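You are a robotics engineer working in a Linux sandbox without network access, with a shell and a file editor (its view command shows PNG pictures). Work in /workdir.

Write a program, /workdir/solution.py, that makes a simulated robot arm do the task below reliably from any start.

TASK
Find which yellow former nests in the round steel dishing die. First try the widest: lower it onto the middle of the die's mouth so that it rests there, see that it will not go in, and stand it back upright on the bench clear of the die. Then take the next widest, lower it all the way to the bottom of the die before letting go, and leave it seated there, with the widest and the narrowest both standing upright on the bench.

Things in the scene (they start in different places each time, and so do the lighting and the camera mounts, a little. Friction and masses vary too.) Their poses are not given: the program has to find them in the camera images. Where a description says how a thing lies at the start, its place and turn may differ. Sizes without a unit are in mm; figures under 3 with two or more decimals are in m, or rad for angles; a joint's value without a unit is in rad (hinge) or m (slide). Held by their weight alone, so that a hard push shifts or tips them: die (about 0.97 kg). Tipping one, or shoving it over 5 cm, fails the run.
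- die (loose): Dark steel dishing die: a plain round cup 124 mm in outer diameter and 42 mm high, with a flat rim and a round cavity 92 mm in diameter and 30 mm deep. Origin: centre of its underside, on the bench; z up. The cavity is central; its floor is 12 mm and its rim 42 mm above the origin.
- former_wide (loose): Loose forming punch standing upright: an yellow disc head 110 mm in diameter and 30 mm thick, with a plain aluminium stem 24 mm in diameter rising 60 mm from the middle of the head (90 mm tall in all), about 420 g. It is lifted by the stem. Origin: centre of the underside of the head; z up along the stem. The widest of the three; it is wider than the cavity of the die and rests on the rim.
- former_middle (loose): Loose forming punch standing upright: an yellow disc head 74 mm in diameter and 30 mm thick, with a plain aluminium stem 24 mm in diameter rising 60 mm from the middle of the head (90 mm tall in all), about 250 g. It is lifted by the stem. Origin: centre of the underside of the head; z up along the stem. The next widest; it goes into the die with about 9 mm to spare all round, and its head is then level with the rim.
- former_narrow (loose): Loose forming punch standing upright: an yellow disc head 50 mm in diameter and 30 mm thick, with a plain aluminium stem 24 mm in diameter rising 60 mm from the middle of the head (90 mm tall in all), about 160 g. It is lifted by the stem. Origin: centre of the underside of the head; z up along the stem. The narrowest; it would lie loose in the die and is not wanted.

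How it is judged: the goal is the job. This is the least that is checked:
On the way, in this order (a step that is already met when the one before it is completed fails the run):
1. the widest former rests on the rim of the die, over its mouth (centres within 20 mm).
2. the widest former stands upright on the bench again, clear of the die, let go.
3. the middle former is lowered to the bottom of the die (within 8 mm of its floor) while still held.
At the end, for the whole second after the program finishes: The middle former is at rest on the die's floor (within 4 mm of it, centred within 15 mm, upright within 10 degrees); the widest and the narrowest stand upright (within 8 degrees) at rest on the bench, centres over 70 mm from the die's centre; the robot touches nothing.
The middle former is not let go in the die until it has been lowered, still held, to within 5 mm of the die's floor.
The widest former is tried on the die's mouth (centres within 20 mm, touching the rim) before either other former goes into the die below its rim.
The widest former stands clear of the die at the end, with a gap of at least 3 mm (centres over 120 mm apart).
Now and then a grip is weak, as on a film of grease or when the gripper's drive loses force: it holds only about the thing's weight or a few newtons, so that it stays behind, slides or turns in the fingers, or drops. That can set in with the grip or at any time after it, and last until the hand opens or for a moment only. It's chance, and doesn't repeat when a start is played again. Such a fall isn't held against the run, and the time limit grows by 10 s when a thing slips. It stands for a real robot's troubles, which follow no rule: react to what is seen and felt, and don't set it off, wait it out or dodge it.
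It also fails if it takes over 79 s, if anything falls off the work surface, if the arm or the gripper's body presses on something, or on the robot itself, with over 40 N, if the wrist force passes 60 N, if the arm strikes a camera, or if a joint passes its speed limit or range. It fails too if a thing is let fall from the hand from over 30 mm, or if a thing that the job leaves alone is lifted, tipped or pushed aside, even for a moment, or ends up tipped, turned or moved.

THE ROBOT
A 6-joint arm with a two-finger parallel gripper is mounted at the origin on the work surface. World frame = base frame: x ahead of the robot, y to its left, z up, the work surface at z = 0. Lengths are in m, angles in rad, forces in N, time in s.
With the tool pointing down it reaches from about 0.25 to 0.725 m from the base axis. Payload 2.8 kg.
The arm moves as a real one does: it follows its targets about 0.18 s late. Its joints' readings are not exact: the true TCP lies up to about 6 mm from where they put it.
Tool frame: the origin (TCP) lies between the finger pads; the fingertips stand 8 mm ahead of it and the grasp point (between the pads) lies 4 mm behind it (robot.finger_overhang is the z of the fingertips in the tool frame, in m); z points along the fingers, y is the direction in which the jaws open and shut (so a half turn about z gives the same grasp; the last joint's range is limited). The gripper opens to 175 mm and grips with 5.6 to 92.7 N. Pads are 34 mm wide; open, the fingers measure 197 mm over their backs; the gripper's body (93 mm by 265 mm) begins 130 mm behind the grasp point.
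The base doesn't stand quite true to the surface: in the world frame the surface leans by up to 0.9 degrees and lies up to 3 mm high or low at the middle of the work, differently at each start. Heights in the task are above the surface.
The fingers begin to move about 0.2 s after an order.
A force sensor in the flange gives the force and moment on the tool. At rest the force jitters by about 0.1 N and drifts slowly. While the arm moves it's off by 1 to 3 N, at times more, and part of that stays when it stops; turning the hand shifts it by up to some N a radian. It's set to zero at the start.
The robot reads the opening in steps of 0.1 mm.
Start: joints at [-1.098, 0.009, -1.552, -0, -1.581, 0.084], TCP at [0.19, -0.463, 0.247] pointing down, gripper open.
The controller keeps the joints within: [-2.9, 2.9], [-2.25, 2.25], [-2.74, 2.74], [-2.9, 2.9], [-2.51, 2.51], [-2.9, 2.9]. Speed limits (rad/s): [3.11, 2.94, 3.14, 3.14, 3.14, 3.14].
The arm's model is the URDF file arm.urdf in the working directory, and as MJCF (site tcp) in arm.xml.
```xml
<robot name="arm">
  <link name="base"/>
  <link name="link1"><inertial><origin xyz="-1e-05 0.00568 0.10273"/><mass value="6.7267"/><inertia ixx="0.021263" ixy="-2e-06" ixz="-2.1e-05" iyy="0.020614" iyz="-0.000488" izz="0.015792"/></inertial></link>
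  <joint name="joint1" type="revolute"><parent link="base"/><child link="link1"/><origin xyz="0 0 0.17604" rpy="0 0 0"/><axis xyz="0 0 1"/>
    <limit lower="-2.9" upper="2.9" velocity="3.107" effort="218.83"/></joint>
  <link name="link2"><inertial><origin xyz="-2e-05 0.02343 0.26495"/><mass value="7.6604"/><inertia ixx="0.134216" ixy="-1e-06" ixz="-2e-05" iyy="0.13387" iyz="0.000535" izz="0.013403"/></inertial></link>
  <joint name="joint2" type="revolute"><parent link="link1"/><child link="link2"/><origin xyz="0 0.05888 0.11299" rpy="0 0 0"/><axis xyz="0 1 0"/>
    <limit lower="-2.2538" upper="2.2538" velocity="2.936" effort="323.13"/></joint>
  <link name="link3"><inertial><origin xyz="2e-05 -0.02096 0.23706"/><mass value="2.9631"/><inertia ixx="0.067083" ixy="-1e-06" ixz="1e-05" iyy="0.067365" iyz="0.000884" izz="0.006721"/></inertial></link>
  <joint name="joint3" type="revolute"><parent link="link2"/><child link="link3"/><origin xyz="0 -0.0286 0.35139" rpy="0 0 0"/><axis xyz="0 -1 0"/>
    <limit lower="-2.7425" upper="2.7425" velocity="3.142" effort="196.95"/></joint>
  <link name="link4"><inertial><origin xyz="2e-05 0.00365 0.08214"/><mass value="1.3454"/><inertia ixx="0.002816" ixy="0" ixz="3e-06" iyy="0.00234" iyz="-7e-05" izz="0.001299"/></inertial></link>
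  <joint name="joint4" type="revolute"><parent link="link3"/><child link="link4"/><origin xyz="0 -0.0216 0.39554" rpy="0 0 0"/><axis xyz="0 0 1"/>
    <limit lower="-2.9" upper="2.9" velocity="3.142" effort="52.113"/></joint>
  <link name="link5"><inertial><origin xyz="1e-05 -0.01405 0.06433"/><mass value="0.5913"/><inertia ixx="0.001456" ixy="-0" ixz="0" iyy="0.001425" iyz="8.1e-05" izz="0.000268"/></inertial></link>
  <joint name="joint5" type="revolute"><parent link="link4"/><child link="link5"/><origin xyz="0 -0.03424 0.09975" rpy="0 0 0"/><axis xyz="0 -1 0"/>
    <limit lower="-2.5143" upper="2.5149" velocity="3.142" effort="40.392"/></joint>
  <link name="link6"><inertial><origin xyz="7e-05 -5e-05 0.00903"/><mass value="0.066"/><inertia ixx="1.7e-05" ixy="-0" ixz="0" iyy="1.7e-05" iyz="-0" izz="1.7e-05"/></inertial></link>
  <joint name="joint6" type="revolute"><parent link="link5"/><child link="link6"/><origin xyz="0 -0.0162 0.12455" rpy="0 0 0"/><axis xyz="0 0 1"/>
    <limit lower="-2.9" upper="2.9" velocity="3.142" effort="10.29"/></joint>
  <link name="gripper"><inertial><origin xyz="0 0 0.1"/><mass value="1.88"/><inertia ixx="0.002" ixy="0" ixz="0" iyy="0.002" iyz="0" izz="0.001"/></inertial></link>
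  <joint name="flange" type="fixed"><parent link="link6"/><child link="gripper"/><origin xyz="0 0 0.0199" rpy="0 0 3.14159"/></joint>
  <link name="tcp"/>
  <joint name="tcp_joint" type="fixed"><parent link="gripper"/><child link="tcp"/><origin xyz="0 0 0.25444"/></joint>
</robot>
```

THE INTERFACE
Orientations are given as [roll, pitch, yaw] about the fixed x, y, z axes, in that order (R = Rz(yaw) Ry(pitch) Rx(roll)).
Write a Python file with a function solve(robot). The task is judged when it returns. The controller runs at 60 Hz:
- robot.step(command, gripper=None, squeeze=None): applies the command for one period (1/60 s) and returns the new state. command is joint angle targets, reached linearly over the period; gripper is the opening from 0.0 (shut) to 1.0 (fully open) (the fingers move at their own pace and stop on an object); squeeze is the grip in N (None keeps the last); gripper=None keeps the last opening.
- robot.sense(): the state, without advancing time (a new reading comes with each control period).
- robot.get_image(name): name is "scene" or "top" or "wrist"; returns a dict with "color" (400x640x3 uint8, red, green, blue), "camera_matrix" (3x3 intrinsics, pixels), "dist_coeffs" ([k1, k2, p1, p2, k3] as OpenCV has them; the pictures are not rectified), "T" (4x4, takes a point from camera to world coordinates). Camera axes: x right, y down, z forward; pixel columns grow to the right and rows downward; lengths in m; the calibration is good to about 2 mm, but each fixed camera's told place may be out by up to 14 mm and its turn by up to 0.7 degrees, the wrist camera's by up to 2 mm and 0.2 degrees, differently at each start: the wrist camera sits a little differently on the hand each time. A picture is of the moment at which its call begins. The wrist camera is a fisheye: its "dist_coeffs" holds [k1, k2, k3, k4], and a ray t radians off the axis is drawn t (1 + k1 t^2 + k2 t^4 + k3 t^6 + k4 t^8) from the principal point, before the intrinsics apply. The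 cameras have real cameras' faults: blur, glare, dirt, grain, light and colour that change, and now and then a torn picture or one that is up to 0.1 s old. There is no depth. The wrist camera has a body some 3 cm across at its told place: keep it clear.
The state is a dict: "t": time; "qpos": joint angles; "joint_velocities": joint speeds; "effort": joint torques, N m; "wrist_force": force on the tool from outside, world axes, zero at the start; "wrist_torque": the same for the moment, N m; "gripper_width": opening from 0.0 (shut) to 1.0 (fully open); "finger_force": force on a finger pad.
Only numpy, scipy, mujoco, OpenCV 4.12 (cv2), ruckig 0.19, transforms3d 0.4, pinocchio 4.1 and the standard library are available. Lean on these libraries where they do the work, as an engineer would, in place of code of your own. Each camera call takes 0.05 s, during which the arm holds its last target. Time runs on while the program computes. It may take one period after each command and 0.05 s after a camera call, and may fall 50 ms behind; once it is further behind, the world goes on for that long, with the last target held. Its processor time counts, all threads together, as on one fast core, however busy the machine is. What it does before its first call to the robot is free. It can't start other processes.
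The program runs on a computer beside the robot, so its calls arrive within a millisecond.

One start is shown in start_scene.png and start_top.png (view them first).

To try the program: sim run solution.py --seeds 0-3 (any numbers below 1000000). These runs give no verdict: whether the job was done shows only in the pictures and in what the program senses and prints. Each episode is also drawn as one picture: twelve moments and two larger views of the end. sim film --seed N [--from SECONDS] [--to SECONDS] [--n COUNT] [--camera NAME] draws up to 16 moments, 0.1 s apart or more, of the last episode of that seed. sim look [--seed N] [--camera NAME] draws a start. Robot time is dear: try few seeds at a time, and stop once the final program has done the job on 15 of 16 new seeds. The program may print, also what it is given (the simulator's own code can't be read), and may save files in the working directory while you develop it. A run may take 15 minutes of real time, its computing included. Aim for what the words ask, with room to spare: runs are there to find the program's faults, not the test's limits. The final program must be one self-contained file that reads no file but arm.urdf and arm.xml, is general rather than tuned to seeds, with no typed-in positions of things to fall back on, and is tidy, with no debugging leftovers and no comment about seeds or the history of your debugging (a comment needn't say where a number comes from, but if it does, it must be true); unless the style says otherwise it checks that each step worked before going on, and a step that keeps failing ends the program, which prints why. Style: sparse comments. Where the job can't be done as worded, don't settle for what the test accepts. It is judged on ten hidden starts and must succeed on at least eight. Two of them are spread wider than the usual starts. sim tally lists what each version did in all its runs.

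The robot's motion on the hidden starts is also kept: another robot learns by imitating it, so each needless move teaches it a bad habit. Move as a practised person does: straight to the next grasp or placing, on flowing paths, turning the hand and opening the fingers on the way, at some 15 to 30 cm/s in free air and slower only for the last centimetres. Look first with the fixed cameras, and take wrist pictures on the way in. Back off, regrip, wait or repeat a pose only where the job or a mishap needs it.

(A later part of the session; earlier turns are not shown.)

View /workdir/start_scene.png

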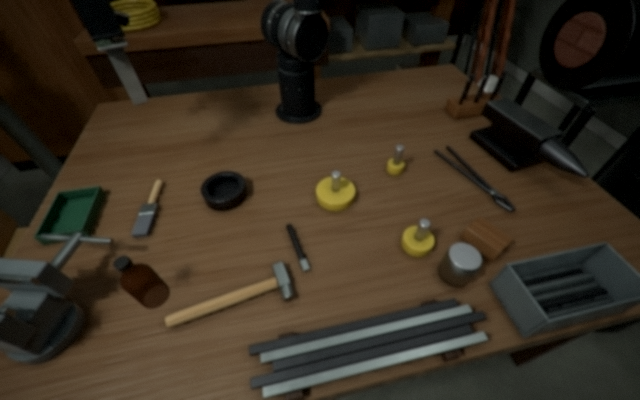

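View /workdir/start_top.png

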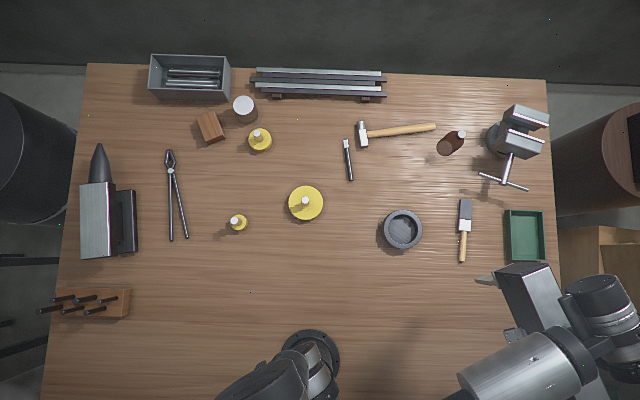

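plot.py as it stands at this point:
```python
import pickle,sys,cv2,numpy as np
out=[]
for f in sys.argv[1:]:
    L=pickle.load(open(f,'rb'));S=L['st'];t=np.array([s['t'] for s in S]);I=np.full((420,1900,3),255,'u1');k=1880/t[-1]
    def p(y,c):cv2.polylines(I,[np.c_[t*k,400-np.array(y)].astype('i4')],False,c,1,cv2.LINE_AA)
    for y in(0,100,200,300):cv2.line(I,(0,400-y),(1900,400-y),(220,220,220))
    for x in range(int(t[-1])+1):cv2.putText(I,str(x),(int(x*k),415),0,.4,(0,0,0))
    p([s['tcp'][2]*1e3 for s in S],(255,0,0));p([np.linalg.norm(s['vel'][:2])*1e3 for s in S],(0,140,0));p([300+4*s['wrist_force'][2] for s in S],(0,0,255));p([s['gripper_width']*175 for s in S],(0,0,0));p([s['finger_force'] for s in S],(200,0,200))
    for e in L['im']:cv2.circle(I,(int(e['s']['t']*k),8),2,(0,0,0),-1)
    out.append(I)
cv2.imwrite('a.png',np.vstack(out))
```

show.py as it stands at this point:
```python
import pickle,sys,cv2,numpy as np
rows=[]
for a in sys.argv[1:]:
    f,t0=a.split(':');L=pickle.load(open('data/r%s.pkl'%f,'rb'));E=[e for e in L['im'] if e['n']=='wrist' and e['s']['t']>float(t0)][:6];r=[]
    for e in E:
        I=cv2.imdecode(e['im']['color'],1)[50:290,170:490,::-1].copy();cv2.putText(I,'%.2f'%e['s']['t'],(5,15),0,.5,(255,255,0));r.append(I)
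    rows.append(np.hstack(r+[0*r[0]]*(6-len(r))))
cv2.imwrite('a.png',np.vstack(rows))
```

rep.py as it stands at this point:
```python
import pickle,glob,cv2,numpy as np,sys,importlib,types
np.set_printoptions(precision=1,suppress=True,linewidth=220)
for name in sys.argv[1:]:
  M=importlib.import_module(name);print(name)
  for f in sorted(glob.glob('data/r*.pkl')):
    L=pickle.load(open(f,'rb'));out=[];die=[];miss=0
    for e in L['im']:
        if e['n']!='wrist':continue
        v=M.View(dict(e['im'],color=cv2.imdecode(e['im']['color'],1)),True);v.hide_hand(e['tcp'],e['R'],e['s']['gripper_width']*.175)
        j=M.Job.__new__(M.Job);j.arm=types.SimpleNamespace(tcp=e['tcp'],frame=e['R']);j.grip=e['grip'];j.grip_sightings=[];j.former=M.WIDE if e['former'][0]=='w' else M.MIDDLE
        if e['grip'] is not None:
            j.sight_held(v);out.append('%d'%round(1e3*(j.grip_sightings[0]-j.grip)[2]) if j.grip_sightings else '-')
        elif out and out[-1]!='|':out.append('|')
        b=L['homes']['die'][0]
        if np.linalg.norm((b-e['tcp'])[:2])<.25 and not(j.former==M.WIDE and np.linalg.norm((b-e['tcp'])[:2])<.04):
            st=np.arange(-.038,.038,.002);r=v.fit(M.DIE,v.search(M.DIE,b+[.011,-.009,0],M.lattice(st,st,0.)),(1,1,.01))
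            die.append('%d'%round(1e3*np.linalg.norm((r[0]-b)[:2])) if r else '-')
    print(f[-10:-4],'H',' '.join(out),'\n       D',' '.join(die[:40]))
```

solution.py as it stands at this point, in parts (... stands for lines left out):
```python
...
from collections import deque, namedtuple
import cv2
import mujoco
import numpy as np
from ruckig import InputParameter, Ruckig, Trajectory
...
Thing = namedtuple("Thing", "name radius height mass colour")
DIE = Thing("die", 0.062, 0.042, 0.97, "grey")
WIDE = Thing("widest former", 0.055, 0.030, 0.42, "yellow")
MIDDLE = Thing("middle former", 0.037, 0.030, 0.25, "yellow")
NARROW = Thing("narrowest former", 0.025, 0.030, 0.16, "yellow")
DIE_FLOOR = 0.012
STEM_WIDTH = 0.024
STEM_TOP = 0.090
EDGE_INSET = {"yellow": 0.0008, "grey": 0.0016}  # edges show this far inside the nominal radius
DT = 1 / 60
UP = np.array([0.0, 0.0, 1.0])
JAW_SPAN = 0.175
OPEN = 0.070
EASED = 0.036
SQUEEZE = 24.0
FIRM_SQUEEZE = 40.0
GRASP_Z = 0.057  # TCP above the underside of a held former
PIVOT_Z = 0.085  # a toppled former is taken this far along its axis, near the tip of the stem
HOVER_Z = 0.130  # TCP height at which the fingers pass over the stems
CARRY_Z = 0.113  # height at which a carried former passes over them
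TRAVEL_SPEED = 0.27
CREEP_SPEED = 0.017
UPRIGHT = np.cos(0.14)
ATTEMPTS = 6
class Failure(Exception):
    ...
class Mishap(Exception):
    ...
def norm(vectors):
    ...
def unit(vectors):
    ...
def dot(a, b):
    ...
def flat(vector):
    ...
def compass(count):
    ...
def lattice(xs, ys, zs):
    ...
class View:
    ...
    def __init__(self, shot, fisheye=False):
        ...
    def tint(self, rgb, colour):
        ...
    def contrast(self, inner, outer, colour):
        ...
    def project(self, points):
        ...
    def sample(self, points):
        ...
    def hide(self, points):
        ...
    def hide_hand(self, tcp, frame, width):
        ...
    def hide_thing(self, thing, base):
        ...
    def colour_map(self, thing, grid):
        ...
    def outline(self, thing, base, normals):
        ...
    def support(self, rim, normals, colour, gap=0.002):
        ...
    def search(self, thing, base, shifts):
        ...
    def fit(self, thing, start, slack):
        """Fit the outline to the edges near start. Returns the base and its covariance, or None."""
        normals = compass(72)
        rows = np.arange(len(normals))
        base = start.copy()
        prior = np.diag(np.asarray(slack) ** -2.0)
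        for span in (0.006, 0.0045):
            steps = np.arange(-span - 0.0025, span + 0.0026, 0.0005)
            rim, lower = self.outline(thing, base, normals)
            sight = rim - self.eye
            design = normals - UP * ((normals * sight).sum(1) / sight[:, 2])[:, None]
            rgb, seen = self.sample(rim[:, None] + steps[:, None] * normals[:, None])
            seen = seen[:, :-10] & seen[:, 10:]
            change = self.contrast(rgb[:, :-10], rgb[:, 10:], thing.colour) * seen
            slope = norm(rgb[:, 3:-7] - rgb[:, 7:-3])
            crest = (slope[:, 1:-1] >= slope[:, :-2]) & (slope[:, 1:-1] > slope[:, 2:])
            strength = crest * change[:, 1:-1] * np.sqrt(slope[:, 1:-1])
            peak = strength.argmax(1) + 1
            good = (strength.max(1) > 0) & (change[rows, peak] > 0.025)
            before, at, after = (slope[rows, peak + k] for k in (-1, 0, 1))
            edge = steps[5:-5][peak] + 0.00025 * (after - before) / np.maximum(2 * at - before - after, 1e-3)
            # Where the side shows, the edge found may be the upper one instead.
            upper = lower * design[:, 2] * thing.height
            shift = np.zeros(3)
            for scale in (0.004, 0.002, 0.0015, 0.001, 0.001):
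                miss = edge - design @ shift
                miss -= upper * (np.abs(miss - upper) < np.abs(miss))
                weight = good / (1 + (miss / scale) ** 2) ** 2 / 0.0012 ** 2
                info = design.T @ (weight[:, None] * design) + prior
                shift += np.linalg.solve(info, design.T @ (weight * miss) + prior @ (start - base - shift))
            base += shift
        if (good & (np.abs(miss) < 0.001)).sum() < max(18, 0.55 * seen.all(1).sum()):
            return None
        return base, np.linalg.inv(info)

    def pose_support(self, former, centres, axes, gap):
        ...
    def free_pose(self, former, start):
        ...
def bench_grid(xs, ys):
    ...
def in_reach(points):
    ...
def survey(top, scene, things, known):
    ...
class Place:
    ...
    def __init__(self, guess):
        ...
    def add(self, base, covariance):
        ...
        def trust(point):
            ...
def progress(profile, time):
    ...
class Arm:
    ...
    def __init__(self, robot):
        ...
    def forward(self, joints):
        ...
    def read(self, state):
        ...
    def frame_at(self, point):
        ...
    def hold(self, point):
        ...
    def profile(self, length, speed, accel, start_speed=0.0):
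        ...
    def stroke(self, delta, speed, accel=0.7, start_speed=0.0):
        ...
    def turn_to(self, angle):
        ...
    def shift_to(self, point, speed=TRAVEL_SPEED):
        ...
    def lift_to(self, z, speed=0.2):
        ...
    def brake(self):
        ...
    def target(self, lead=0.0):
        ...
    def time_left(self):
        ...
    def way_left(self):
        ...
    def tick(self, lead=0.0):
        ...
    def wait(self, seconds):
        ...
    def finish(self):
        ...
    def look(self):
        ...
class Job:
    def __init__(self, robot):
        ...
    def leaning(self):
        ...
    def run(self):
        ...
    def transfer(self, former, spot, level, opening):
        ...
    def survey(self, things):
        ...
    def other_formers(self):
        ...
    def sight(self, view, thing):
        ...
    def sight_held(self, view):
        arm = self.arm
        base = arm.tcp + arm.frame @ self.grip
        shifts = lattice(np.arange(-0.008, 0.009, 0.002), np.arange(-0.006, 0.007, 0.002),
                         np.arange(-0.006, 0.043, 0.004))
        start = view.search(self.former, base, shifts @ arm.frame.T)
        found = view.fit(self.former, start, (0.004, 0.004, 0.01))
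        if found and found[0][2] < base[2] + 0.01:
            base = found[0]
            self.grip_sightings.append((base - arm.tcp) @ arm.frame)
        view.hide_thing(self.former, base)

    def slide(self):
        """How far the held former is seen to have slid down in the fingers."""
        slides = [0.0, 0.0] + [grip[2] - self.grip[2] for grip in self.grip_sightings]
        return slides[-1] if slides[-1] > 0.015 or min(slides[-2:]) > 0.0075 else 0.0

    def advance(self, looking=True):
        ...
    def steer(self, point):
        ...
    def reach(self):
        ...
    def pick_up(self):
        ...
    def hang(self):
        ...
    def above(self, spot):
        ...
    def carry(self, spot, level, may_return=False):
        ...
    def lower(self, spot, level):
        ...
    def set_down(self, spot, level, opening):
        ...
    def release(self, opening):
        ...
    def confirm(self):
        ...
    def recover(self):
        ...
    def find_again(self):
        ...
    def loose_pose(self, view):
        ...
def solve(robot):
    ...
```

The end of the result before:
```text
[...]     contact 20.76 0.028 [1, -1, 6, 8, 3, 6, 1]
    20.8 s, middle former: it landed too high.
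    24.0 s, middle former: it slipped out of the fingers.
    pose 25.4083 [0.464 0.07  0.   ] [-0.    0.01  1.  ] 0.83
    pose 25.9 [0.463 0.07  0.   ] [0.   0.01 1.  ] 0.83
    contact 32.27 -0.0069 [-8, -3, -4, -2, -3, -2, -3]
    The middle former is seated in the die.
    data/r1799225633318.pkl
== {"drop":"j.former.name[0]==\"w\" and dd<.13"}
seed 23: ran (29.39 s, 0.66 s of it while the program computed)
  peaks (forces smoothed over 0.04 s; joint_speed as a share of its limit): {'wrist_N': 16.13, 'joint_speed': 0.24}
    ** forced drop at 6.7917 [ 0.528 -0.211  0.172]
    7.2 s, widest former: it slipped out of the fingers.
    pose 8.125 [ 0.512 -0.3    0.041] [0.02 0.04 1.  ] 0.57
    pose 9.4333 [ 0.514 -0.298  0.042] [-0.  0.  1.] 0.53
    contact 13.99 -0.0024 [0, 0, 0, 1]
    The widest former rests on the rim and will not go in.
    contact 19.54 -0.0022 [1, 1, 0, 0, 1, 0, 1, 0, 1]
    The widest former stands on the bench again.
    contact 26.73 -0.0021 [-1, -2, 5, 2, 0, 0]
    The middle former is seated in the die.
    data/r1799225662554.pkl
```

```bash
cd /workdir; python plot.py data/r1799225633318.pkl data/r1799225662554.pkl; cp a.png b.png; python show.py 1799225633318:20.2 1799225633318:21.9; python -c "
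import cv2,numpy as np
a=cv2.imread('a.png');b=cv2.imread('b.png');cv2.imwrite('a.png',np.vstack([a[:,:1900],b]))"
```

View /workdir/a.png

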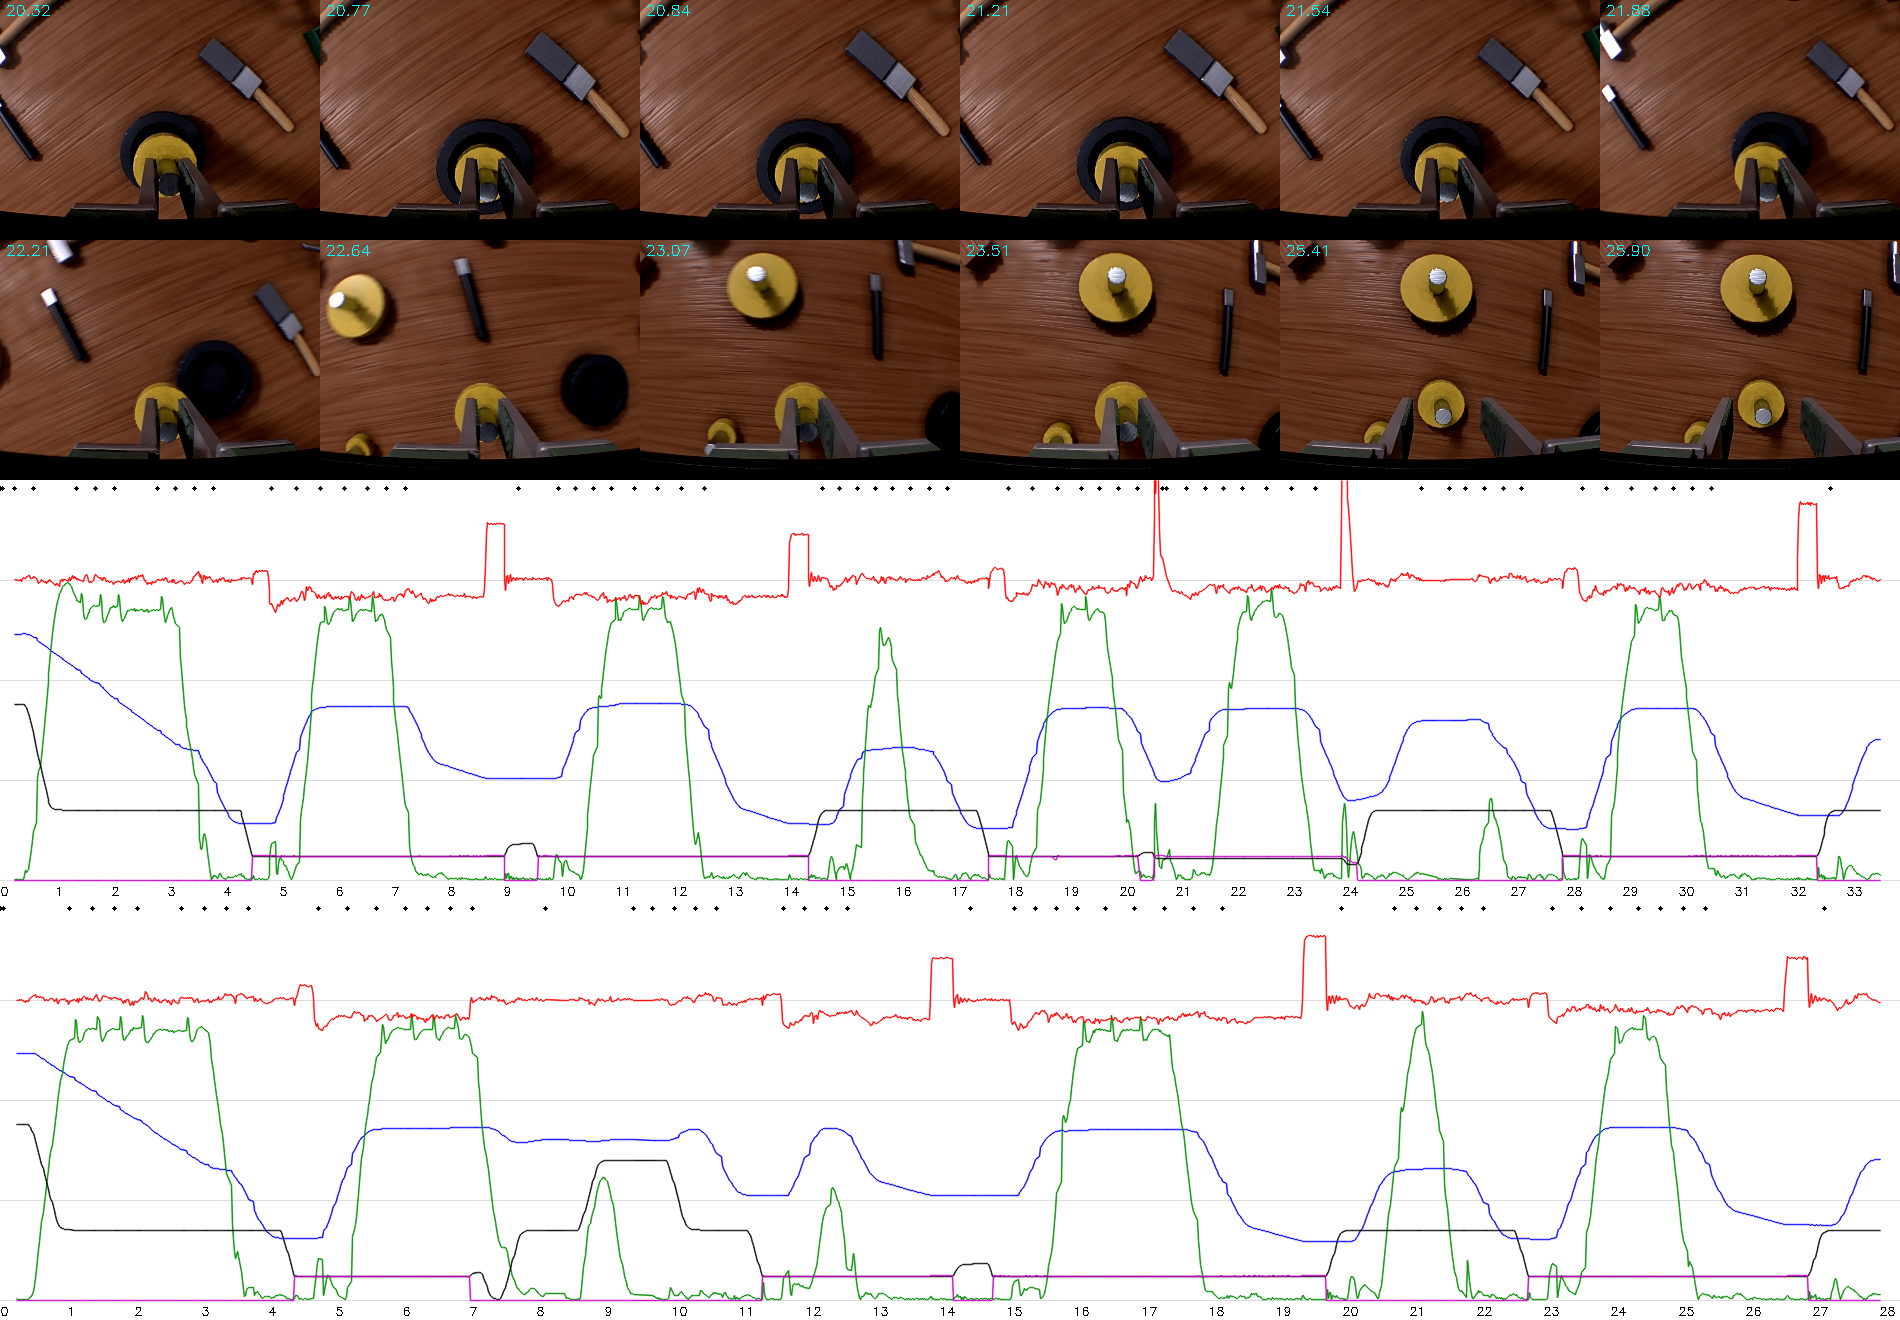

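```bash
cd /workdir; python rep.py solution | grep H > h0.txt; python - <<'E'
s=open('solution.py').read()
s=s.replace("lattice(np.arange(-0.008, 0.009, 0.002), np.arange","lattice(np.arange(-0.014, 0.015, 0.002), np.arange").replace("max(18, 0.55 *","max(14, 0.55 *")
open('solution.py','w').write(s)
E
python rep.py solution > h1.txt; grep H h1.txt | tail -24; echo; grep D h1.txt | tail -20;  grep 633318 h0.txt
```

```text
862019 H 3 3 4 4 3 2 1 | -1 0 -1 -1 -1 3 6 6 5 | 5 5 9 10 10 1 11 4 7 - | 
005214 H 3 3 3 3 1 1 2 | 0 0 0 -1 -1 0 1 8 8 | 5 5 7 57 | 
008282 H 4 4 4 5 5 4 4 | 1 2 2 2 1 2 1 1 1 | 2 2 2 44 | 
010405 H 3 5 5 5 5 5 4 4 | -1 0 0 0 0 1 1 1 0 | 6 6 7 - | 6 8 9 8 7 4 2 1 1 | 
027913 H 2 15 | 2 14 | 2 3 4 4 4 4 4 3 3 4 | 1 1 2 1 1 2 2 2 1 | -1 0 0 42 | 3 3 3 -2 2 2 2 6 | 
228615 H 3 3 9 8 8 7 8 | 0 0 -1 -1 0 0 1 0 | 7 7 8 | 3 4 5 4 6 6 -3 0 6 4 | 
244263 H 5 5 4 5 4 4 5 | 2 2 2 1 2 1 1 1 | 3 3 12 | 
275249 H 3 3 4 4 4 4 4 3 | 1 2 2 1 2 2 2 2 2 | -2 -1 1 2 1 - | 
365566 H 2 2 1 2 1 2 3 | 1 2 2 1 1 1 1 1 | -1 -1 9 | 
397710 H 1 1 2 2 2 2 1 1 | 1 1 1 1 2 2 2 1 1 | -1 -1 -1 5 0 56 | -1 -1 2 2 2 -1 0 | 
401607 H 1 2 1 1 -1 -1 1 | 1 0 0 -1 0 1 1 1 | 2 1 6 5 2 5 1 2 - | 3 7 6 5 0 6 2 -4 3 -2 | 
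450617 H 3 3 2 3 3 3 3 | 1 1 1 0 1 1 0 1 | 0 -1 9 | 0 2 -1 2 1 0 1 | 
476467 H 6 6 6 6 6 5 4 7 | 0 1 0 0 1 2 1 0 0 | 3 2 3 3 2 -1 -2 | 
476571 H 4 3 3 3 2 1 3 | 0 0 -1 -1 0 0 -1 -1 | 1 2 1 -2 10 2 7 5 4 | 
477633 H 1 2 2 3 1 2 | 2 4 3 4 5 4 4 | 1 3 3 13 -6 -3 -4 1 1 | 
483281 H 4 | 2 1 1 1 2 2 | 1 1 1 1 1 1 0 | 3 3 5 4 0 0 0 | 
499666 H 2 2 2 2 1 | 0 0 0 0 0 0 | 0 3 1 1 -2 0 -3 0 | 
501136 H 2 2 2 3 2 2 2 | 1 1 1 0 1 1 1 1 | -1 -1 -1 -2 -2 0 -1 | 
503913 H 3 3 3 3 3 3 3 | 1 0 0 0 0 0 0 0 | 1 3 6 5 2 2 4 1 -2 -1 | 
509583 H 0 0 0 0 0 0 0 0 0 1 | 3 3 3 2 3 3 3 1 2 3 2 | -2 -1 -4 1 -1 0 1 -8 | 
571945 H 1 2 2 2 1 1 1 | 1 1 1 1 2 2 1 2 | 3 3 4 3 4 0 1 0 0 | 
595383 H 3 3 3 3 3 2 2 2 | 0 0 0 0 1 1 1 1 1 | 8 4 4 2 4 3 2 3 | 
633318 H 4 4 4 4 3 4 3 | 1 1 1 2 2 2 2 2 | 1 -2 6 8 3 6 5 15 18 8 29 26 27 32 29 29 | -8 -3 -5 -1 -4 -2 -3 | 
662554 H 3 3 3 2 3 1 7 | 0 0 0 1 | 1 1 0 0 1 0 1 0 1 | -1 -2 5 - 2 0 0 | 

       D 2 3 1 3 4 2 2 2 2 1 1 3 1 1 1 2
       D 2 2 2 - - 2 1 - 2 2 1 2 2 1
       D 4 1 1 8 2 1 - 2 0
       D 2 4 3 3 5 2 2 1 1 0 - -
       D 5 1 1 8 3 1 5 - 2 2 2 2 2 2 2
       D 2 4 1 4 4 12 2 1 1 1 5 3 4 5 5
       D 4 5 5 - - 8 3 - 3 5 5 4 - 1 3 1 2 2
       D 5 7 1 1 7 3 2 - 3 3 2 2 - 2 1 1 1 1
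       D 13 - 2 2 3 - 2 2 - 1 3 0 0 1
       D - 3 4 - 13 3 2 - - 2 1 1 0
       D 3 - 10 6 3 0 2 8 6 - 1 1 0 1
       D 3 3 - 2 3 2 3 2 3 - 3 1 1 2 3 3 3 - 4 2 0 1 1 0
       D 0 1 3 - - - 4 - 3 3 2 2 - 4 - 2 1 1 1
       D - 3 3 - - 2 1 1 0 1
       D - 4 6 - 1 0 3 3 6 2 1 1 1 1
       D 8 3 4 9 4 1 0 0 1
       D 1 1 1 - 2 2 - 2 - 2 0 0 2
       D 5 3 0 2 5 3 0 1 0 0
       D 9 9 8 8 9 9 13 7 8 9 9 3 1 0 0 0 4 4 3 1 0 0 0
       D 2 1 1 - 1 - 1 1 0 0 3 2 1 1 1 1 1
633318 H 4 4 4 4 3 4 3 | 1 1 1 2 2 2 2 2 | 1 -2 6 8 3 6 5 - - 8 -5 7 -4 -1 -3 2 | -8 -3 -5 -1 -4 -2 -3 |
```

```bash
cd /workdir; sed -i 's/min(slides\[-2:\]) > 0.0075/min(slides[-2:]) > 0.009/' solution.py; cp solution.py dbg.py; sed -i "/print('/d" solution.py; grep -n "print" solution.py; awk 'length>115' solution.py; sed -n '/^class Arm/,$p' solution.py
```

```text
437:        print("The widest former rests on the rim and will not go in.")
441:        print("The widest former stands on the bench again.")
444:        print("The middle former is seated in the die.")
457:                print(f"{self.arm.state['t']:.1f} s, {former.name}: {mishap}.")
765:        print(f"Stopped: {failure}.")
class Arm:
    """Moves the downward-pointing hand along a sum of overlapping straight strokes."""

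    def __init__(self, robot):
        self.robot = robot
        self.model = mujoco.MjModel.from_xml_path("arm.xml")
        self.data = mujoco.MjData(self.model)
        self.planner = Ruckig(1)
        self.forces = deque(maxlen=30)
        self.read(robot.sense())
        self.joints = self.state["qpos"].copy()
        self.twist = np.arctan2(self.frame[1, 0], self.frame[0, 0]) - np.arctan2(self.tcp[1], self.tcp[0])
        self.turns, self.turned = [], 0.0
        self.opening, self.squeeze = self.width, SQUEEZE
        self.clock = 0.0
        self.hold(self.tcp)

    def forward(self, joints):
        self.data.qpos[:] = joints
        mujoco.mj_kinematics(self.model, self.data)
        mujoco.mj_comPos(self.model, self.data)
        jacobian = np.zeros((6, 6))
        mujoco.mj_jacSite(self.model, self.data, jacobian[:3], jacobian[3:], 0)
        return self.data.site_xpos[0].copy(), self.data.site_xmat[0].reshape(3, 3).copy(), jacobian

    def read(self, state):
        self.state = state
        self.tcp, self.frame, jacobian = self.forward(state["qpos"])
        self.velocity = jacobian[:3] @ state["joint_velocities"]
        self.width = state["gripper_width"] * JAW_SPAN
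        self.forces.append(state["wrist_force"][2])

    def frame_at(self, point):
        yaw = np.arctan2(point[1], point[0]) + self.twist
        yaw += sum(progress(profile, self.clock - start) for start, profile in self.turns)
        return np.array([[np.cos(yaw), np.sin(yaw), 0], [np.sin(yaw), -np.cos(yaw), 0], [0, 0, -1]])

    def hold(self, point):
        self.anchor, self.goal, self.strokes = point.copy(), point.copy(), []

    def profile(self, length, speed, accel, start_speed=0.0):
        request, profile = InputParameter(1), Trajectory(1)
        request.current_velocity, request.target_position = [start_speed], [length]
        request.max_velocity, request.max_acceleration, request.max_jerk = [speed], [accel], [6 * accel]
        self.planner.calculate(request, profile)
        return profile

    def stroke(self, delta, speed, accel=0.7, start_speed=0.0):
        if norm(delta) > 1e-5:
            self.strokes.append((self.clock, unit(delta), self.profile(norm(delta), speed, accel, start_speed)))
            self.goal = self.goal + delta

    def turn_to(self, angle):
        """Turn the hand to an angle from its usual heading, which follows the arm."""
        delta = angle - self.turned
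        if abs(delta) > 1e-3:
            self.turns.append((self.clock, self.profile(delta, 1.4, 3.0)))
            self.turned = angle

    def shift_to(self, point, speed=TRAVEL_SPEED):
        self.stroke(flat(point - self.goal), speed, 0.55)

    def lift_to(self, z, speed=0.2):
        self.stroke((z - self.goal[2]) * UP, speed)

    def brake(self):
        velocity = (self.target(DT) - self.target()) / DT
        self.hold(self.target())
        self.stroke(0.2 * velocity, 0.4, 1.5, norm(velocity))

    def target(self, lead=0.0):
        point = self.anchor.copy()
        for start, direction, profile in self.strokes:
            point += direction * progress(profile, self.clock + lead - start)
        return point

    def time_left(self):
        return max([start + profile.duration - self.clock for start, _, profile in self.strokes] + [0.0])

    def way_left(self):
        return norm(flat(self.goal - self.target()))

    def tick(self, lead=0.0):
        self.clock += DT
        point = self.target(lead)
        reach = norm(point[:2])
        point[:2] *= np.clip(reach, 0.24, 0.78) / reach
        wanted = self.frame_at(point)
        for _ in range(2):
            tcp, frame, jacobian = self.forward(self.joints)
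            error = np.append(point - tcp, 0.5 * np.cross(frame.T, wanted.T).sum(0))
            self.joints = self.joints + np.linalg.solve(jacobian, error).clip(-0.03, 0.03)
        self.read(self.robot.step(self.joints, self.opening / JAW_SPAN, self.squeeze))
        if self.strokes and self.time_left() == 0:
            self.hold(self.goal)

    def wait(self, seconds):
        for _ in range(round(seconds / DT)):
            self.tick()

    def finish(self):
        turning = [start + profile.duration - self.clock for start, profile in self.turns]
        self.wait(max([self.time_left(), *turning]) + 0.2)

    def look(self):
        # The target stands still for three periods, so it is put in the middle of that stretch.
        self.tick(lead=1.5 * DT)
        view = View(self.robot.get_image("wrist"), fisheye=True)
        view.hide_hand(self.tcp, self.frame, self.width)
        self.clock += 3 * DT
        return view


class Job:
    def __init__(self, robot):
        self.robot = robot
        self.arm = Arm(robot)
        self.homes, self.places = {}, {}
        self.last_look = -1.0
        self.former = None
        self.lean = None  # axis of a former that does not stand upright
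        self.grip = None  # base of the held former in the tool frame, as it was taken
        self.grip_sightings = []

    @property
    def leaning(self):
        return self.lean is not None

    def run(self):
        for _ in range(ATTEMPTS):
            found = self.survey([DIE, WIDE, MIDDLE, NARROW])
            if {DIE, WIDE, MIDDLE} <= found.keys():
                break
        else:
            raise Failure("the fixed cameras do not show the die and both formers")
        self.homes = {thing: Place(guess) for thing, guess in found.items()}
        self.places = dict(self.homes)

        self.transfer(WIDE, self.places[DIE], DIE.height, EASED)
        print("The widest former rests on the rim and will not go in.")
        home = self.homes[WIDE].base
        away = flat(home - self.places[DIE].base)
        self.transfer(WIDE, Place(home + away * max(0.0, 0.135 / norm(away) - 1)), 0.0, OPEN)
        print("The widest former stands on the bench again.")
        self.transfer(MIDDLE, self.places[DIE], DIE_FLOOR, OPEN)
        self.arm.finish()
        print("The middle former is seated in the die.")

    def transfer(self, former, spot, level, opening):
        self.former = former
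        for attempt in range(ATTEMPTS):
            try:
                if attempt:
                    self.recover()
                self.pick_up()
                self.carry(spot, level, may_return=True)
                self.set_down(spot, level, opening)
                return
            except Mishap as mishap:
                print(f"{self.arm.state['t']:.1f} s, {former.name}: {mishap}.")
                self.arm.brake()
        raise Failure(f"moving the {former.name} went wrong {ATTEMPTS} times")

    # Seeing

    def survey(self, things):
        top, scene = (View(self.robot.get_image(name)) for name in ("top", "scene"))
        return survey(top, scene, things, self.other_formers())

    def other_formers(self):
        return {thing: place.base for thing, place in self.places.items() if thing not in (DIE, self.former)}

    def sight(self, view, thing):
        arm, place = self.arm, self.places[thing]
        reach = 0.016 if len(place.sightings) >= 4 else 0.038
        steps = np.arange(-reach, reach + 1e-6, 0.002)
        shifts = lattice(steps, steps, 0.0)
        found = view.fit(thing, view.search(thing, place.base, shifts[norm(shifts) <= reach]), (1, 1, 0.01))
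        if found is None:
            return None
        base, covariance = found
        ray = (base - view.eye) / (base - view.eye)[2]
        place.add(base, covariance
                  + np.eye(3) * (0.0008 + 0.015 * norm(flat(base - arm.tcp))) ** 2
                  + np.outer(ray, ray) * 0.004 ** 2
                  + np.outer(arm.velocity, arm.velocity) * 0.02 ** 2)
        # The fixed cameras are out by much the same for everything on the bench.
        if place is self.homes[thing] and len(place.sightings) >= 2:
            for other in self.homes.values():
                if not other.sightings:
                    other.base = other.guess + flat(place.base - place.guess)
        return base

    def sight_held(self, view):
        arm = self.arm
        base = arm.tcp + arm.frame @ self.grip
        shifts = lattice(np.arange(-0.014, 0.015, 0.002), np.arange(-0.006, 0.007, 0.002),
                         np.arange(-0.006, 0.043, 0.004))
        start = view.search(self.former, base, shifts @ arm.frame.T)
        found = view.fit(self.former, start, (0.004, 0.004, 0.01))
        if found and found[0][2] < base[2] + 0.01:
            base = found[0]
            self.grip_sightings.append((base - arm.tcp) @ arm.frame)
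        view.hide_thing(self.former, base)

    def slide(self):
        """How far the held former is seen to have slid down in the fingers."""
        slides = [0.0, 0.0] + [grip[2] - self.grip[2] for grip in self.grip_sightings]
        return slides[-1] if slides[-1] > 0.015 or min(slides[-2:]) > 0.009 else 0.0

    def advance(self, looking=True):
        """One control period, with a wrist picture when one is due and there is something to see."""
        arm, holding = self.arm, self.grip is not None
        ranges = {DIE: 0.15 if len(self.places[DIE].sightings) >= 2 else 0.32}
        if not holding:
            ranges[self.former] = 0.17
        near = [thing for thing in ranges if norm(flat(self.places[thing].base - arm.tcp)) < ranges[thing]]
        due = arm.clock - self.last_look > (0.25 if near else 0.35)
        if looking and due and (near or holding) and not self.leaning:
            view = arm.look()
            self.last_look = arm.clock
            if holding:
                self.sight_held(view)
            for thing in near:
                self.sight(view, thing)
        else:
            arm.tick()
        if holding and arm.width < STEM_WIDTH - 0.005:
            self.grip = None
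            raise Mishap("it slipped out of the fingers")

    # Handling

    def steer(self, point):
        error = norm(flat(point - self.arm.goal))
        if error > 0.0005:
            self.arm.shift_to(point, max(0.03, error / max(0.25, 0.5 * self.arm.time_left())))

    def reach(self):
        arm, place = self.arm, self.places[self.former]
        hover = HOVER_Z + max(place.base[2], 0.0)
        far = norm(flat(place.base - arm.goal))
        arm.opening = OPEN
        arm.lift_to(max(hover, arm.goal[2]))
        while arm.target()[2] < hover - 0.03:
            self.advance(looking=False)
        arm.lift_to(hover, np.clip((arm.goal[2] - hover) * TRAVEL_SPEED / (far + 0.01), 0.02, 0.15))
        arm.shift_to(place.base)
        deadline = arm.clock + arm.time_left() + 2.0
        while arm.way_left() > 0.025 or (len(place.sightings) < 2 and not self.leaning):
            if arm.clock > deadline:
                raise Mishap("the wrist camera does not show it where it should stand")
            self.advance()
            self.steer(place.base)
        depth = place.base[2] + GRASP_Z
        if self.leaning:
            arm.lift_to(depth + 0.03)
            arm.wait(arm.time_left() - 0.2)
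        arm.lift_to(depth, 0.03 if self.leaning else 0.13)
        free = np.median(arm.forces)
        while arm.time_left() > 0.05:
            self.advance(looking=arm.time_left() > 0.25)
            self.steer(place.base)
            if arm.forces[-1] - free > 8:
                arm.hold(arm.tcp + 0.002 * UP)
                if arm.tcp[2] > depth + 0.012:
                    raise Mishap("the fingers struck something")
                break

    def pick_up(self):
        arm, place = self.arm, self.places[self.former]
        if arm.opening != EASED:
            self.reach()
        elif arm.goal[2] > place.base[2] + GRASP_Z + 0.009:
            arm.lift_to(place.base[2] + GRASP_Z)
            arm.finish()
        arm.opening = 0.0
        # A light grip lets the head of a toppled former swing down under the fingers.
        arm.squeeze = 22.5 * self.former.mass if self.leaning else SQUEEZE
        free = np.median(arm.forces)
        for _ in range(round(0.8 / DT)):
            arm.tick()
            if arm.forces[-1] - free > 10:
                arm.hold(arm.tcp + 0.002 * UP)
            gripped = arm.state["finger_force"] > 0.7 * arm.squeeze
            if gripped and arm.width < STEM_WIDTH + 0.003:
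                break
        if abs(arm.width - STEM_WIDTH) > 0.003:
            raise Mishap("the fingers did not close on its stem")
        if not gripped:
            raise Mishap("the fingers close too weakly")
        self.grip = (place.base - arm.tcp) @ arm.frame * [1, 0, 1]
        self.grip_sightings = []
        if self.leaning:
            droop = min(norm(self.lean[:2]), 0.3) * unit(flat(self.lean))
            self.grip = -(PIVOT_Z - 0.01) * (UP + droop) @ arm.frame * [1, 0, 1]

    def hang(self):
        """Base of the held former in the tool frame, as it is seen now."""
        return np.median([self.grip] + self.grip_sightings[-4:], axis=0)

    def above(self, spot):
        return spot.base - flat(self.arm.frame_at(spot.base) @ self.hang())

    def carry(self, spot, level, may_return=False):
        arm = self.arm
        far = norm(flat(self.above(spot) - arm.goal))
        cruise = self.grip[2] + (CARRY_Z if far > 0.012 else spot.base[2] + level + 0.025 * may_return)
        leave = min(arm.goal[2] + (0.13 if self.leaning else 0.05), cruise - 0.02)
        arm.lift_to(max(arm.goal[2], cruise + self.slide()), 0.1 if self.leaning else 0.2)
        while arm.target()[2] < leave:
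            self.advance(looking=arm.target()[2] > leave - 0.03)
            if may_return and arm.state["finger_force"] < 0.6 * SQUEEZE:
                raise Mishap("the grip gives way")
        arm.shift_to(self.above(spot))
        while arm.way_left() > 0.02:
            self.advance()
            self.steer(self.above(spot))
            if self.slide() or arm.state["finger_force"] < 0.6 * arm.squeeze:
                arm.squeeze = FIRM_SQUEEZE
                if may_return and far - arm.way_left() < min(0.08, far / 4) and self.slide() > 0.012:
                    raise Mishap("it is sliding in the fingers")
                arm.lift_to(max(arm.goal[2], cruise + self.slide()))
        deadline = arm.clock + 1.5
        while level == DIE_FLOOR and len(spot.sightings) < 3 and arm.clock < deadline:
            self.advance()
            self.steer(self.above(spot))

    def lower(self, spot, level):
        """Lower the held former until it is felt to land."""
        arm = self.arm
        landing = spot.base[2] + level + max(self.hang()[2], self.grip[2] + 1.3 * self.slide())
        arm.lift_to(min(arm.goal[2], landing + (0.018 if self.leaning else 0.01)), 0.14)
        free = np.median(arm.forces)
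        while arm.time_left() > 0.12 and arm.forces[-1] - free < 7:
            free = np.median(arm.forces)
            self.advance(looking=arm.target()[2] > landing + 0.025)
            if arm.target()[2] > landing + 0.035:
                self.steer(self.above(spot))
        deepest = spot.base[2] + level + self.grip[2] - (0.07 if self.leaning else 0.028)
        while arm.target()[2] > deepest + 0.001:
            arm.lift_to(deepest, CREEP_SPEED)
            while arm.time_left() > 0 and arm.forces[-1] - free < 3 + 40 * abs(arm.velocity[2]):
                free = np.median(arm.forces)
                self.advance(looking=False)
            arm.hold(flat(arm.target()) + arm.tcp * UP)
            for _ in range(8):
                self.advance(looking=False)
            if arm.forces[-1] - free > 2.8:
                return
        raise Mishap("it was not felt to land")

    def set_down(self, spot, level, opening):
        arm = self.arm
        self.lower(spot, level)
        excess = arm.tcp[2] - self.grip[2] - spot.base[2] - level
        if not self.leaning and excess - self.slide() > 0.015:
            for _ in range(2):
                self.sight_held(arm.look())
            if excess - self.slide() > 0.015:
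                del spot.sightings[:]
                raise Mishap("it landed too high")
        self.release(opening)
        self.places[self.former] = Place(spot.base + level * UP)
        if opening == OPEN:
            arm.lift_to(HOVER_Z + level)
        if not self.leaning:
            self.confirm()

    def release(self, opening):
        arm = self.arm
        self.grip, arm.opening, arm.squeeze = None, opening, SQUEEZE
        deadline = arm.clock + 2.0
        while arm.width < EASED - 0.003:
            if arm.clock > deadline:
                raise Failure("the fingers do not open")
            arm.tick()

    def confirm(self):
        """Check that the former stands where it was let go."""
        for _ in range(5):
            self.arm.wait(0.15)
            base = self.sight(self.arm.look(), self.former)
            if base is not None:
                error = base - self.places[self.former].guess
                if norm(flat(error)) < 0.012 and abs(error[2]) < 0.016:
                    return
        self.arm.opening = OPEN
        raise Mishap("it is not seen standing where it was put")

    # Recovering

    def recover(self):
        """Get the former standing upright at a known place, out of the grip."""
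        arm = self.arm
        if self.grip is None and not self.leaning and abs(arm.width - STEM_WIDTH) < 0.003:
            self.release(EASED)
            return
        if self.grip is None:
            self.find_again()
            if not self.leaning:
                return
            self.pick_up()
        spot = self.homes[self.former] if self.leaning else self.places[self.former]
        self.carry(spot, 0.0)
        self.set_down(spot, 0.0, OPEN if self.leaning else EASED)
        if self.leaning:
            self.find_again()
            if self.leaning:
                raise Mishap("it does not stand upright")

    def find_again(self):
        """Look for the former from above until two pictures agree on its pose."""
        arm, former = self.arm, self.former
        self.release(OPEN)
        arm.lift_to(max(arm.goal[2], HOVER_Z + 0.03))
        previous, surveyed = np.zeros(3), False
        for _ in range(10):
            arm.finish()
            base, axis, score = self.loose_pose(arm.look())
            stem = base + axis * PIVOT_Z
            if score < (0.18 if surveyed else 0.3):
                arm.opening, surveyed = 2 * OPEN, True
                arm.shift_to(self.survey([former]).get(former, stem))
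            elif norm(flat(stem - arm.goal)) > 0.05 and (score < 0.6 or axis[2] < UPRIGHT):
                arm.opening = 2 * OPEN
                arm.shift_to(stem)
            elif norm(flat(stem - previous)) < 0.006:
                break
            previous = stem
        else:
            raise Failure(f"the {former.name} cannot be found again")
        if axis[2] >= UPRIGHT:
            self.lean, self.places[former] = None, Place(base)
            arm.turn_to(0.0)
            return
        tcp = (stem + previous) / 2 - 0.02 * max(axis[2], 0.0) * axis
        die = self.places[DIE].base
        ground = die[2] + DIE.height * (norm(flat(tcp - die)) < DIE.radius + 0.03)
        tcp[2] = max(tcp[2] - 0.003, ground + self.robot.finger_overhang + 0.003)
        self.lean, self.places[former] = axis, Place(tcp - GRASP_Z * UP)
        heading = np.arctan2(axis[1], axis[0]) - np.arctan2(tcp[1], tcp[0]) - arm.twist
        arm.turn_to((heading + np.pi / 2) % np.pi - np.pi / 2)
        arm.opening = OPEN
        arm.shift_to(tcp)
        arm.finish()

    def loose_pose(self, view):
        """Base, axis and score of the former, wherever it has fallen near the hand."""
        former, tcp = self.former, self.arm.tcp
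        for other, base in self.other_formers().items():
            view.hide_thing(other, base)
        steps = np.arange(-0.28, 0.28, 0.004)
        grid = bench_grid(tcp[0] + steps, tcp[1] + steps)
        colour = view.colour_map(former, grid) * in_reach(grid)
        steps = np.arange(-0.06, 0.06, 0.003)
        starts = [view.search(former, flat(tcp), lattice(steps, steps, 0.0))]
        if colour.max() > 0.005:
            starts.append(grid.reshape(-1, 3)[colour.argmax()])
        poses = [view.free_pose(former, start) for start in starts]
        return max(poses, key=lambda pose: pose[2])


def solve(robot):
    try:
        Job(robot).run()
    except Failure as failure:
        print(f"Stopped: {failure}.")
```

```bash
cd /workdir; python - <<'E'
s=open('solution.py').read()
def R(a,b):
    global s
    assert a in s,a
    s=s.replace(a,b)
R('''        velocity = (self.target(DT) - self.target()) / DT
        self.hold(self.target())
''','''        """Stop any descent at once, and the rest of the motion smoothly."""
        point, velocity = self.target(), (self.target(DT) - self.target()) / DT
        if velocity[2] < 0:
            point[2], velocity[2] = self.tcp[2], 0.0
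        self.hold(point)
''')
R("del spot.sightings[:]","spot.sightings.clear()")
R('''        self.release(OPEN)
        arm.lift_to(max(arm.goal[2], HOVER_Z + 0.03))
''','''        self.places[DIE].sightings.clear()  # a fall may have nudged the die
        arm.lift_to(max(arm.goal[2], HOVER_Z + 0.03) if arm.width < STEM_WIDTH / 2 else arm.goal[2])
        self.release(OPEN)
        arm.lift_to(max(arm.goal[2], HOVER_Z + 0.03))
''')
R("        arm.lift_to(max(arm.goal[2], HOVER_Z + 0.03) if arm.width < STEM_WIDTH / 2 else arm.goal[2])\n","")
R('''    def above(self, spot):
''','''    def above(self, spot):
        """Where the TCP has to be for the held former to hang over the spot."""
''')
open('solution.py','w').write(s)
E
r(){ echo "== $2"; echo "$2" > cfg.json; sim run dev.py --seeds $1 | grep -v 'former \[\|confirm\|die \[\|drawn\| run$\|printed'; }
r 22 '{"drop":"j.former.name[0]==\"m\" and dd<.035","len":0.1,"w":26}'
r 24 '{"drop":"j.former.name[0]==\"w\" and j.grip is not None and a.clock>10 and dd>.15 and a.way_left()<.03","len":0.1,"w":26}'
```

```text
== {"drop":"j.former.name[0]==\"m\" and dd<.035","len":0.1,"w":26}
seed 22: ran (27.87 s, 0.63 s of it while the program computed)
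  peaks (forces smoothed over 0.04 s; joint_speed as a share of its limit): {'wrist_N': 18.99, 'joint_speed': 0.27}
    The widest former rests on the rim and will not go in.
    The widest former stands on the bench again.
    ** forced drop at 19.575 [ 0.445 -0.253  0.174]
    20.0 s, middle former: it slipped out of the fingers.
    The middle former is seated in the die.
    data/r1799225769918.pkl
== {"drop":"j.former.name[0]==\"w\" and j.grip is not None and a.clock>10 and dd>.15 and a.way_left()<.03","len":0.1,"w":26}
seed 24: ran (30.75 s, 0.65 s of it while the program computed)
  peaks (forces smoothed over 0.04 s; joint_speed as a share of its limit): {'wrist_N': 18.48, 'joint_speed': 0.21}
    The widest former rests on the rim and will not go in.
    ** forced drop at 10.2333 [ 0.494 -0.102  0.173]
    10.6 s, widest former: it slipped out of the fingers.
    The widest former stands on the bench again.
    The middle former is seated in the die.
    data/r1799225798565.pkl
```

```bash
cd /workdir; md5sum solution.py; sim run solution.py --seeds 100-107 | grep -v 'printed'; sim run solution.py --seeds 108-115 | grep -v printed
```

```text
5c26e3ce3fef04ef287fe4f6b728f1de  solution.py
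seed 100: ran (23.31 s, 0.14 s of it while the program computed)
  peaks (forces smoothed over 0.04 s; joint_speed as a share of its limit): {'wrist_N': 19.26, 'joint_speed': 0.29}
    The widest former rests on the rim and will not go in.
    The widest former stands on the bench again.
    The middle former is seated in the die.
seed 101: ran (26.07 s, 0.13 s of it while the program computed)
  peaks (forces smoothed over 0.04 s; joint_speed as a share of its limit): {'wrist_N': 10.73, 'joint_speed': 0.25}
    The widest former rests on the rim and will not go in.
    The widest former stands on the bench again.
    The middle former is seated in the die.
seed 102: ran (26.05 s, 0.13 s of it while the program computed)
  peaks (forces smoothed over 0.04 s; joint_speed as a share of its limit): {'wrist_N': 20.03, 'joint_speed': 0.22}
    The widest former rests on the rim and will not go in.
    The widest former stands on the bench again.
    The middle former is seated in the die.
seed 103: ran (32.62 s, 0.56 s of it while the program computed)
  peaks (forces smoothed over 0.04 s; joint_speed as a share of its limit): {'wrist_N': 23.32, 'joint_speed': 0.25}
    The widest former rests on the rim and will not go in.
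    The widest former stands on the bench again.
    15.7 s, middle former: the grip gives way.
    25.1 s, middle former: it is not seen standing where it was put.
    The middle former is seated in the die.
seed 104: ran (25.12 s, 0.13 s of it while the program computed)
  peaks (forces smoothed over 0.04 s; joint_speed as a share of its limit): {'wrist_N': 15.6, 'joint_speed': 0.23}
    The widest former rests on the rim and will not go in.
    The widest former stands on the bench again.
    The middle former is seated in the die.
seed 105: ran (22.72 s, 0.14 s of it while the program computed)
  peaks (forces smoothed over 0.04 s; joint_speed as a share of its limit): {'wrist_N': 13.68, 'joint_speed': 0.24}
    The widest former rests on the rim and will not go in.
    The widest former stands on the bench again.
    The middle former is seated in the die.
seed 106: ran (24.17 s, 0.14 s of it while the program computed)
  peaks (forces smoothed over 0.04 s; joint_speed as a share of its limit): {'wrist_N': 14.9, 'joint_speed': 0.21}
    The widest former rests on the rim and will not go in.
    The widest former stands on the bench again.
    The middle former is seated in the die.
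seed 107: ran (22.74 s, 0.14 s of it while the program computed)
  peaks (forces smoothed over 0.04 s; joint_speed as a share of its limit): {'wrist_N': 17.82, 'joint_speed': 0.23}
    The widest former rests on the rim and will not go in.
    The widest former stands on the bench again.
    The middle former is seated in the die.
seed 100 drawn, picture: /workdir/pics/film_56_100.png
seed 101 drawn, picture: /workdir/pics/film_56_101.png
seed 102 drawn, picture: /workdir/pics/film_56_102.png
seed 103 drawn, picture: /workdir/pics/film_56_103.png
seed 104 drawn, picture: /workdir/pics/film_56_104.png
seed 105 drawn, picture: /workdir/pics/film_56_105.png
seed 106 drawn, picture: /workdir/pics/film_56_106.png
seed 107 drawn, picture: /workdir/pics/film_56_107.png
8 run
seed 108: ran (22.2 s, 0.15 s of it while the program computed)
  peaks (forces smoothed over 0.04 s; joint_speed as a share of its limit): {'wrist_N': 20.95, 'joint_speed': 0.22}
    The widest former rests on the rim and will not go in.
    The widest former stands on the bench again.
    The middle former is seated in the die.
seed 109: ran (21.81 s, 0.14 s of it while the program computed)
  peaks (forces smoothed over 0.04 s; joint_speed as a share of its limit): {'wrist_N': 19.77, 'joint_speed': 0.25}
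    The widest former rests on the rim and will not go in.
    The widest former stands on the bench again.
    The middle former is seated in the die.
seed 110: ran (24.74 s, 0.16 s of it while the program computed)
  peaks (forces smoothed over 0.04 s; joint_speed as a share of its limit): {'wrist_N': 11.26, 'joint_speed': 0.22}
    The widest former rests on the rim and will not go in.
    The widest former stands on the bench again.
    The middle former is seated in the die.
seed 111: ran (29.67 s, 0.61 s of it while the program computed)
  peaks (forces smoothed over 0.04 s; joint_speed as a share of its limit): {'wrist_N': 20.03, 'joint_speed': 0.29}
    5.3 s, widest former: it slipped out of the fingers.
    The widest former rests on the rim and will not go in.
    The widest former stands on the bench again.
    The middle former is seated in the die.
seed 112: ran (25.4 s, 0.13 s of it while the program computed)
  peaks (forces smoothed over 0.04 s; joint_speed as a share of its limit): {'wrist_N': 12.53, 'joint_speed': 0.21}
    The widest former rests on the rim and will not go in.
    The widest former stands on the bench again.
    The middle former is seated in the die.
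seed 113: ran (25.26 s, 0.14 s of it while the program computed)
  peaks (forces smoothed over 0.04 s; joint_speed as a share of its limit): {'wrist_N': 15.82, 'joint_speed': 0.23}
    The widest former rests on the rim and will not go in.
    The widest former stands on the bench again.
    The middle former is seated in the die.
seed 114: ran (27.38 s, 0.57 s of it while the program computed)
  peaks (forces smoothed over 0.04 s; joint_speed as a share of its limit): {'wrist_N': 14.71, 'joint_speed': 0.25}
    The widest former rests on the rim and will not go in.
    The widest former stands on the bench again.
    17.5 s, middle former: it slipped out of the fingers.
    The middle former is seated in the die.
seed 115: ran (25.02 s, 0.14 s of it while the program computed)
  peaks (forces smoothed over 0.04 s; joint_speed as a share of its limit): {'wrist_N': 13.99, 'joint_speed': 0.25}
    The widest former rests on the rim and will not go in.
    The widest former stands on the bench again.
    The middle former is seated in the die.
seed 108 drawn, picture: /workdir/pics/film_64_108.png
seed 109 drawn, picture: /workdir/pics/film_64_109.png
seed 110 drawn, picture: /workdir/pics/film_64_110.png
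seed 111 drawn, picture: /workdir/pics/film_64_111.png
seed 112 drawn, picture: /workdir/pics/film_64_112.png
seed 113 drawn, picture: /workdir/pics/film_64_113.png
seed 114 drawn, picture: /workdir/pics/film_64_114.png
seed 115 drawn, picture: /workdir/pics/film_64_115.png
8 run
```

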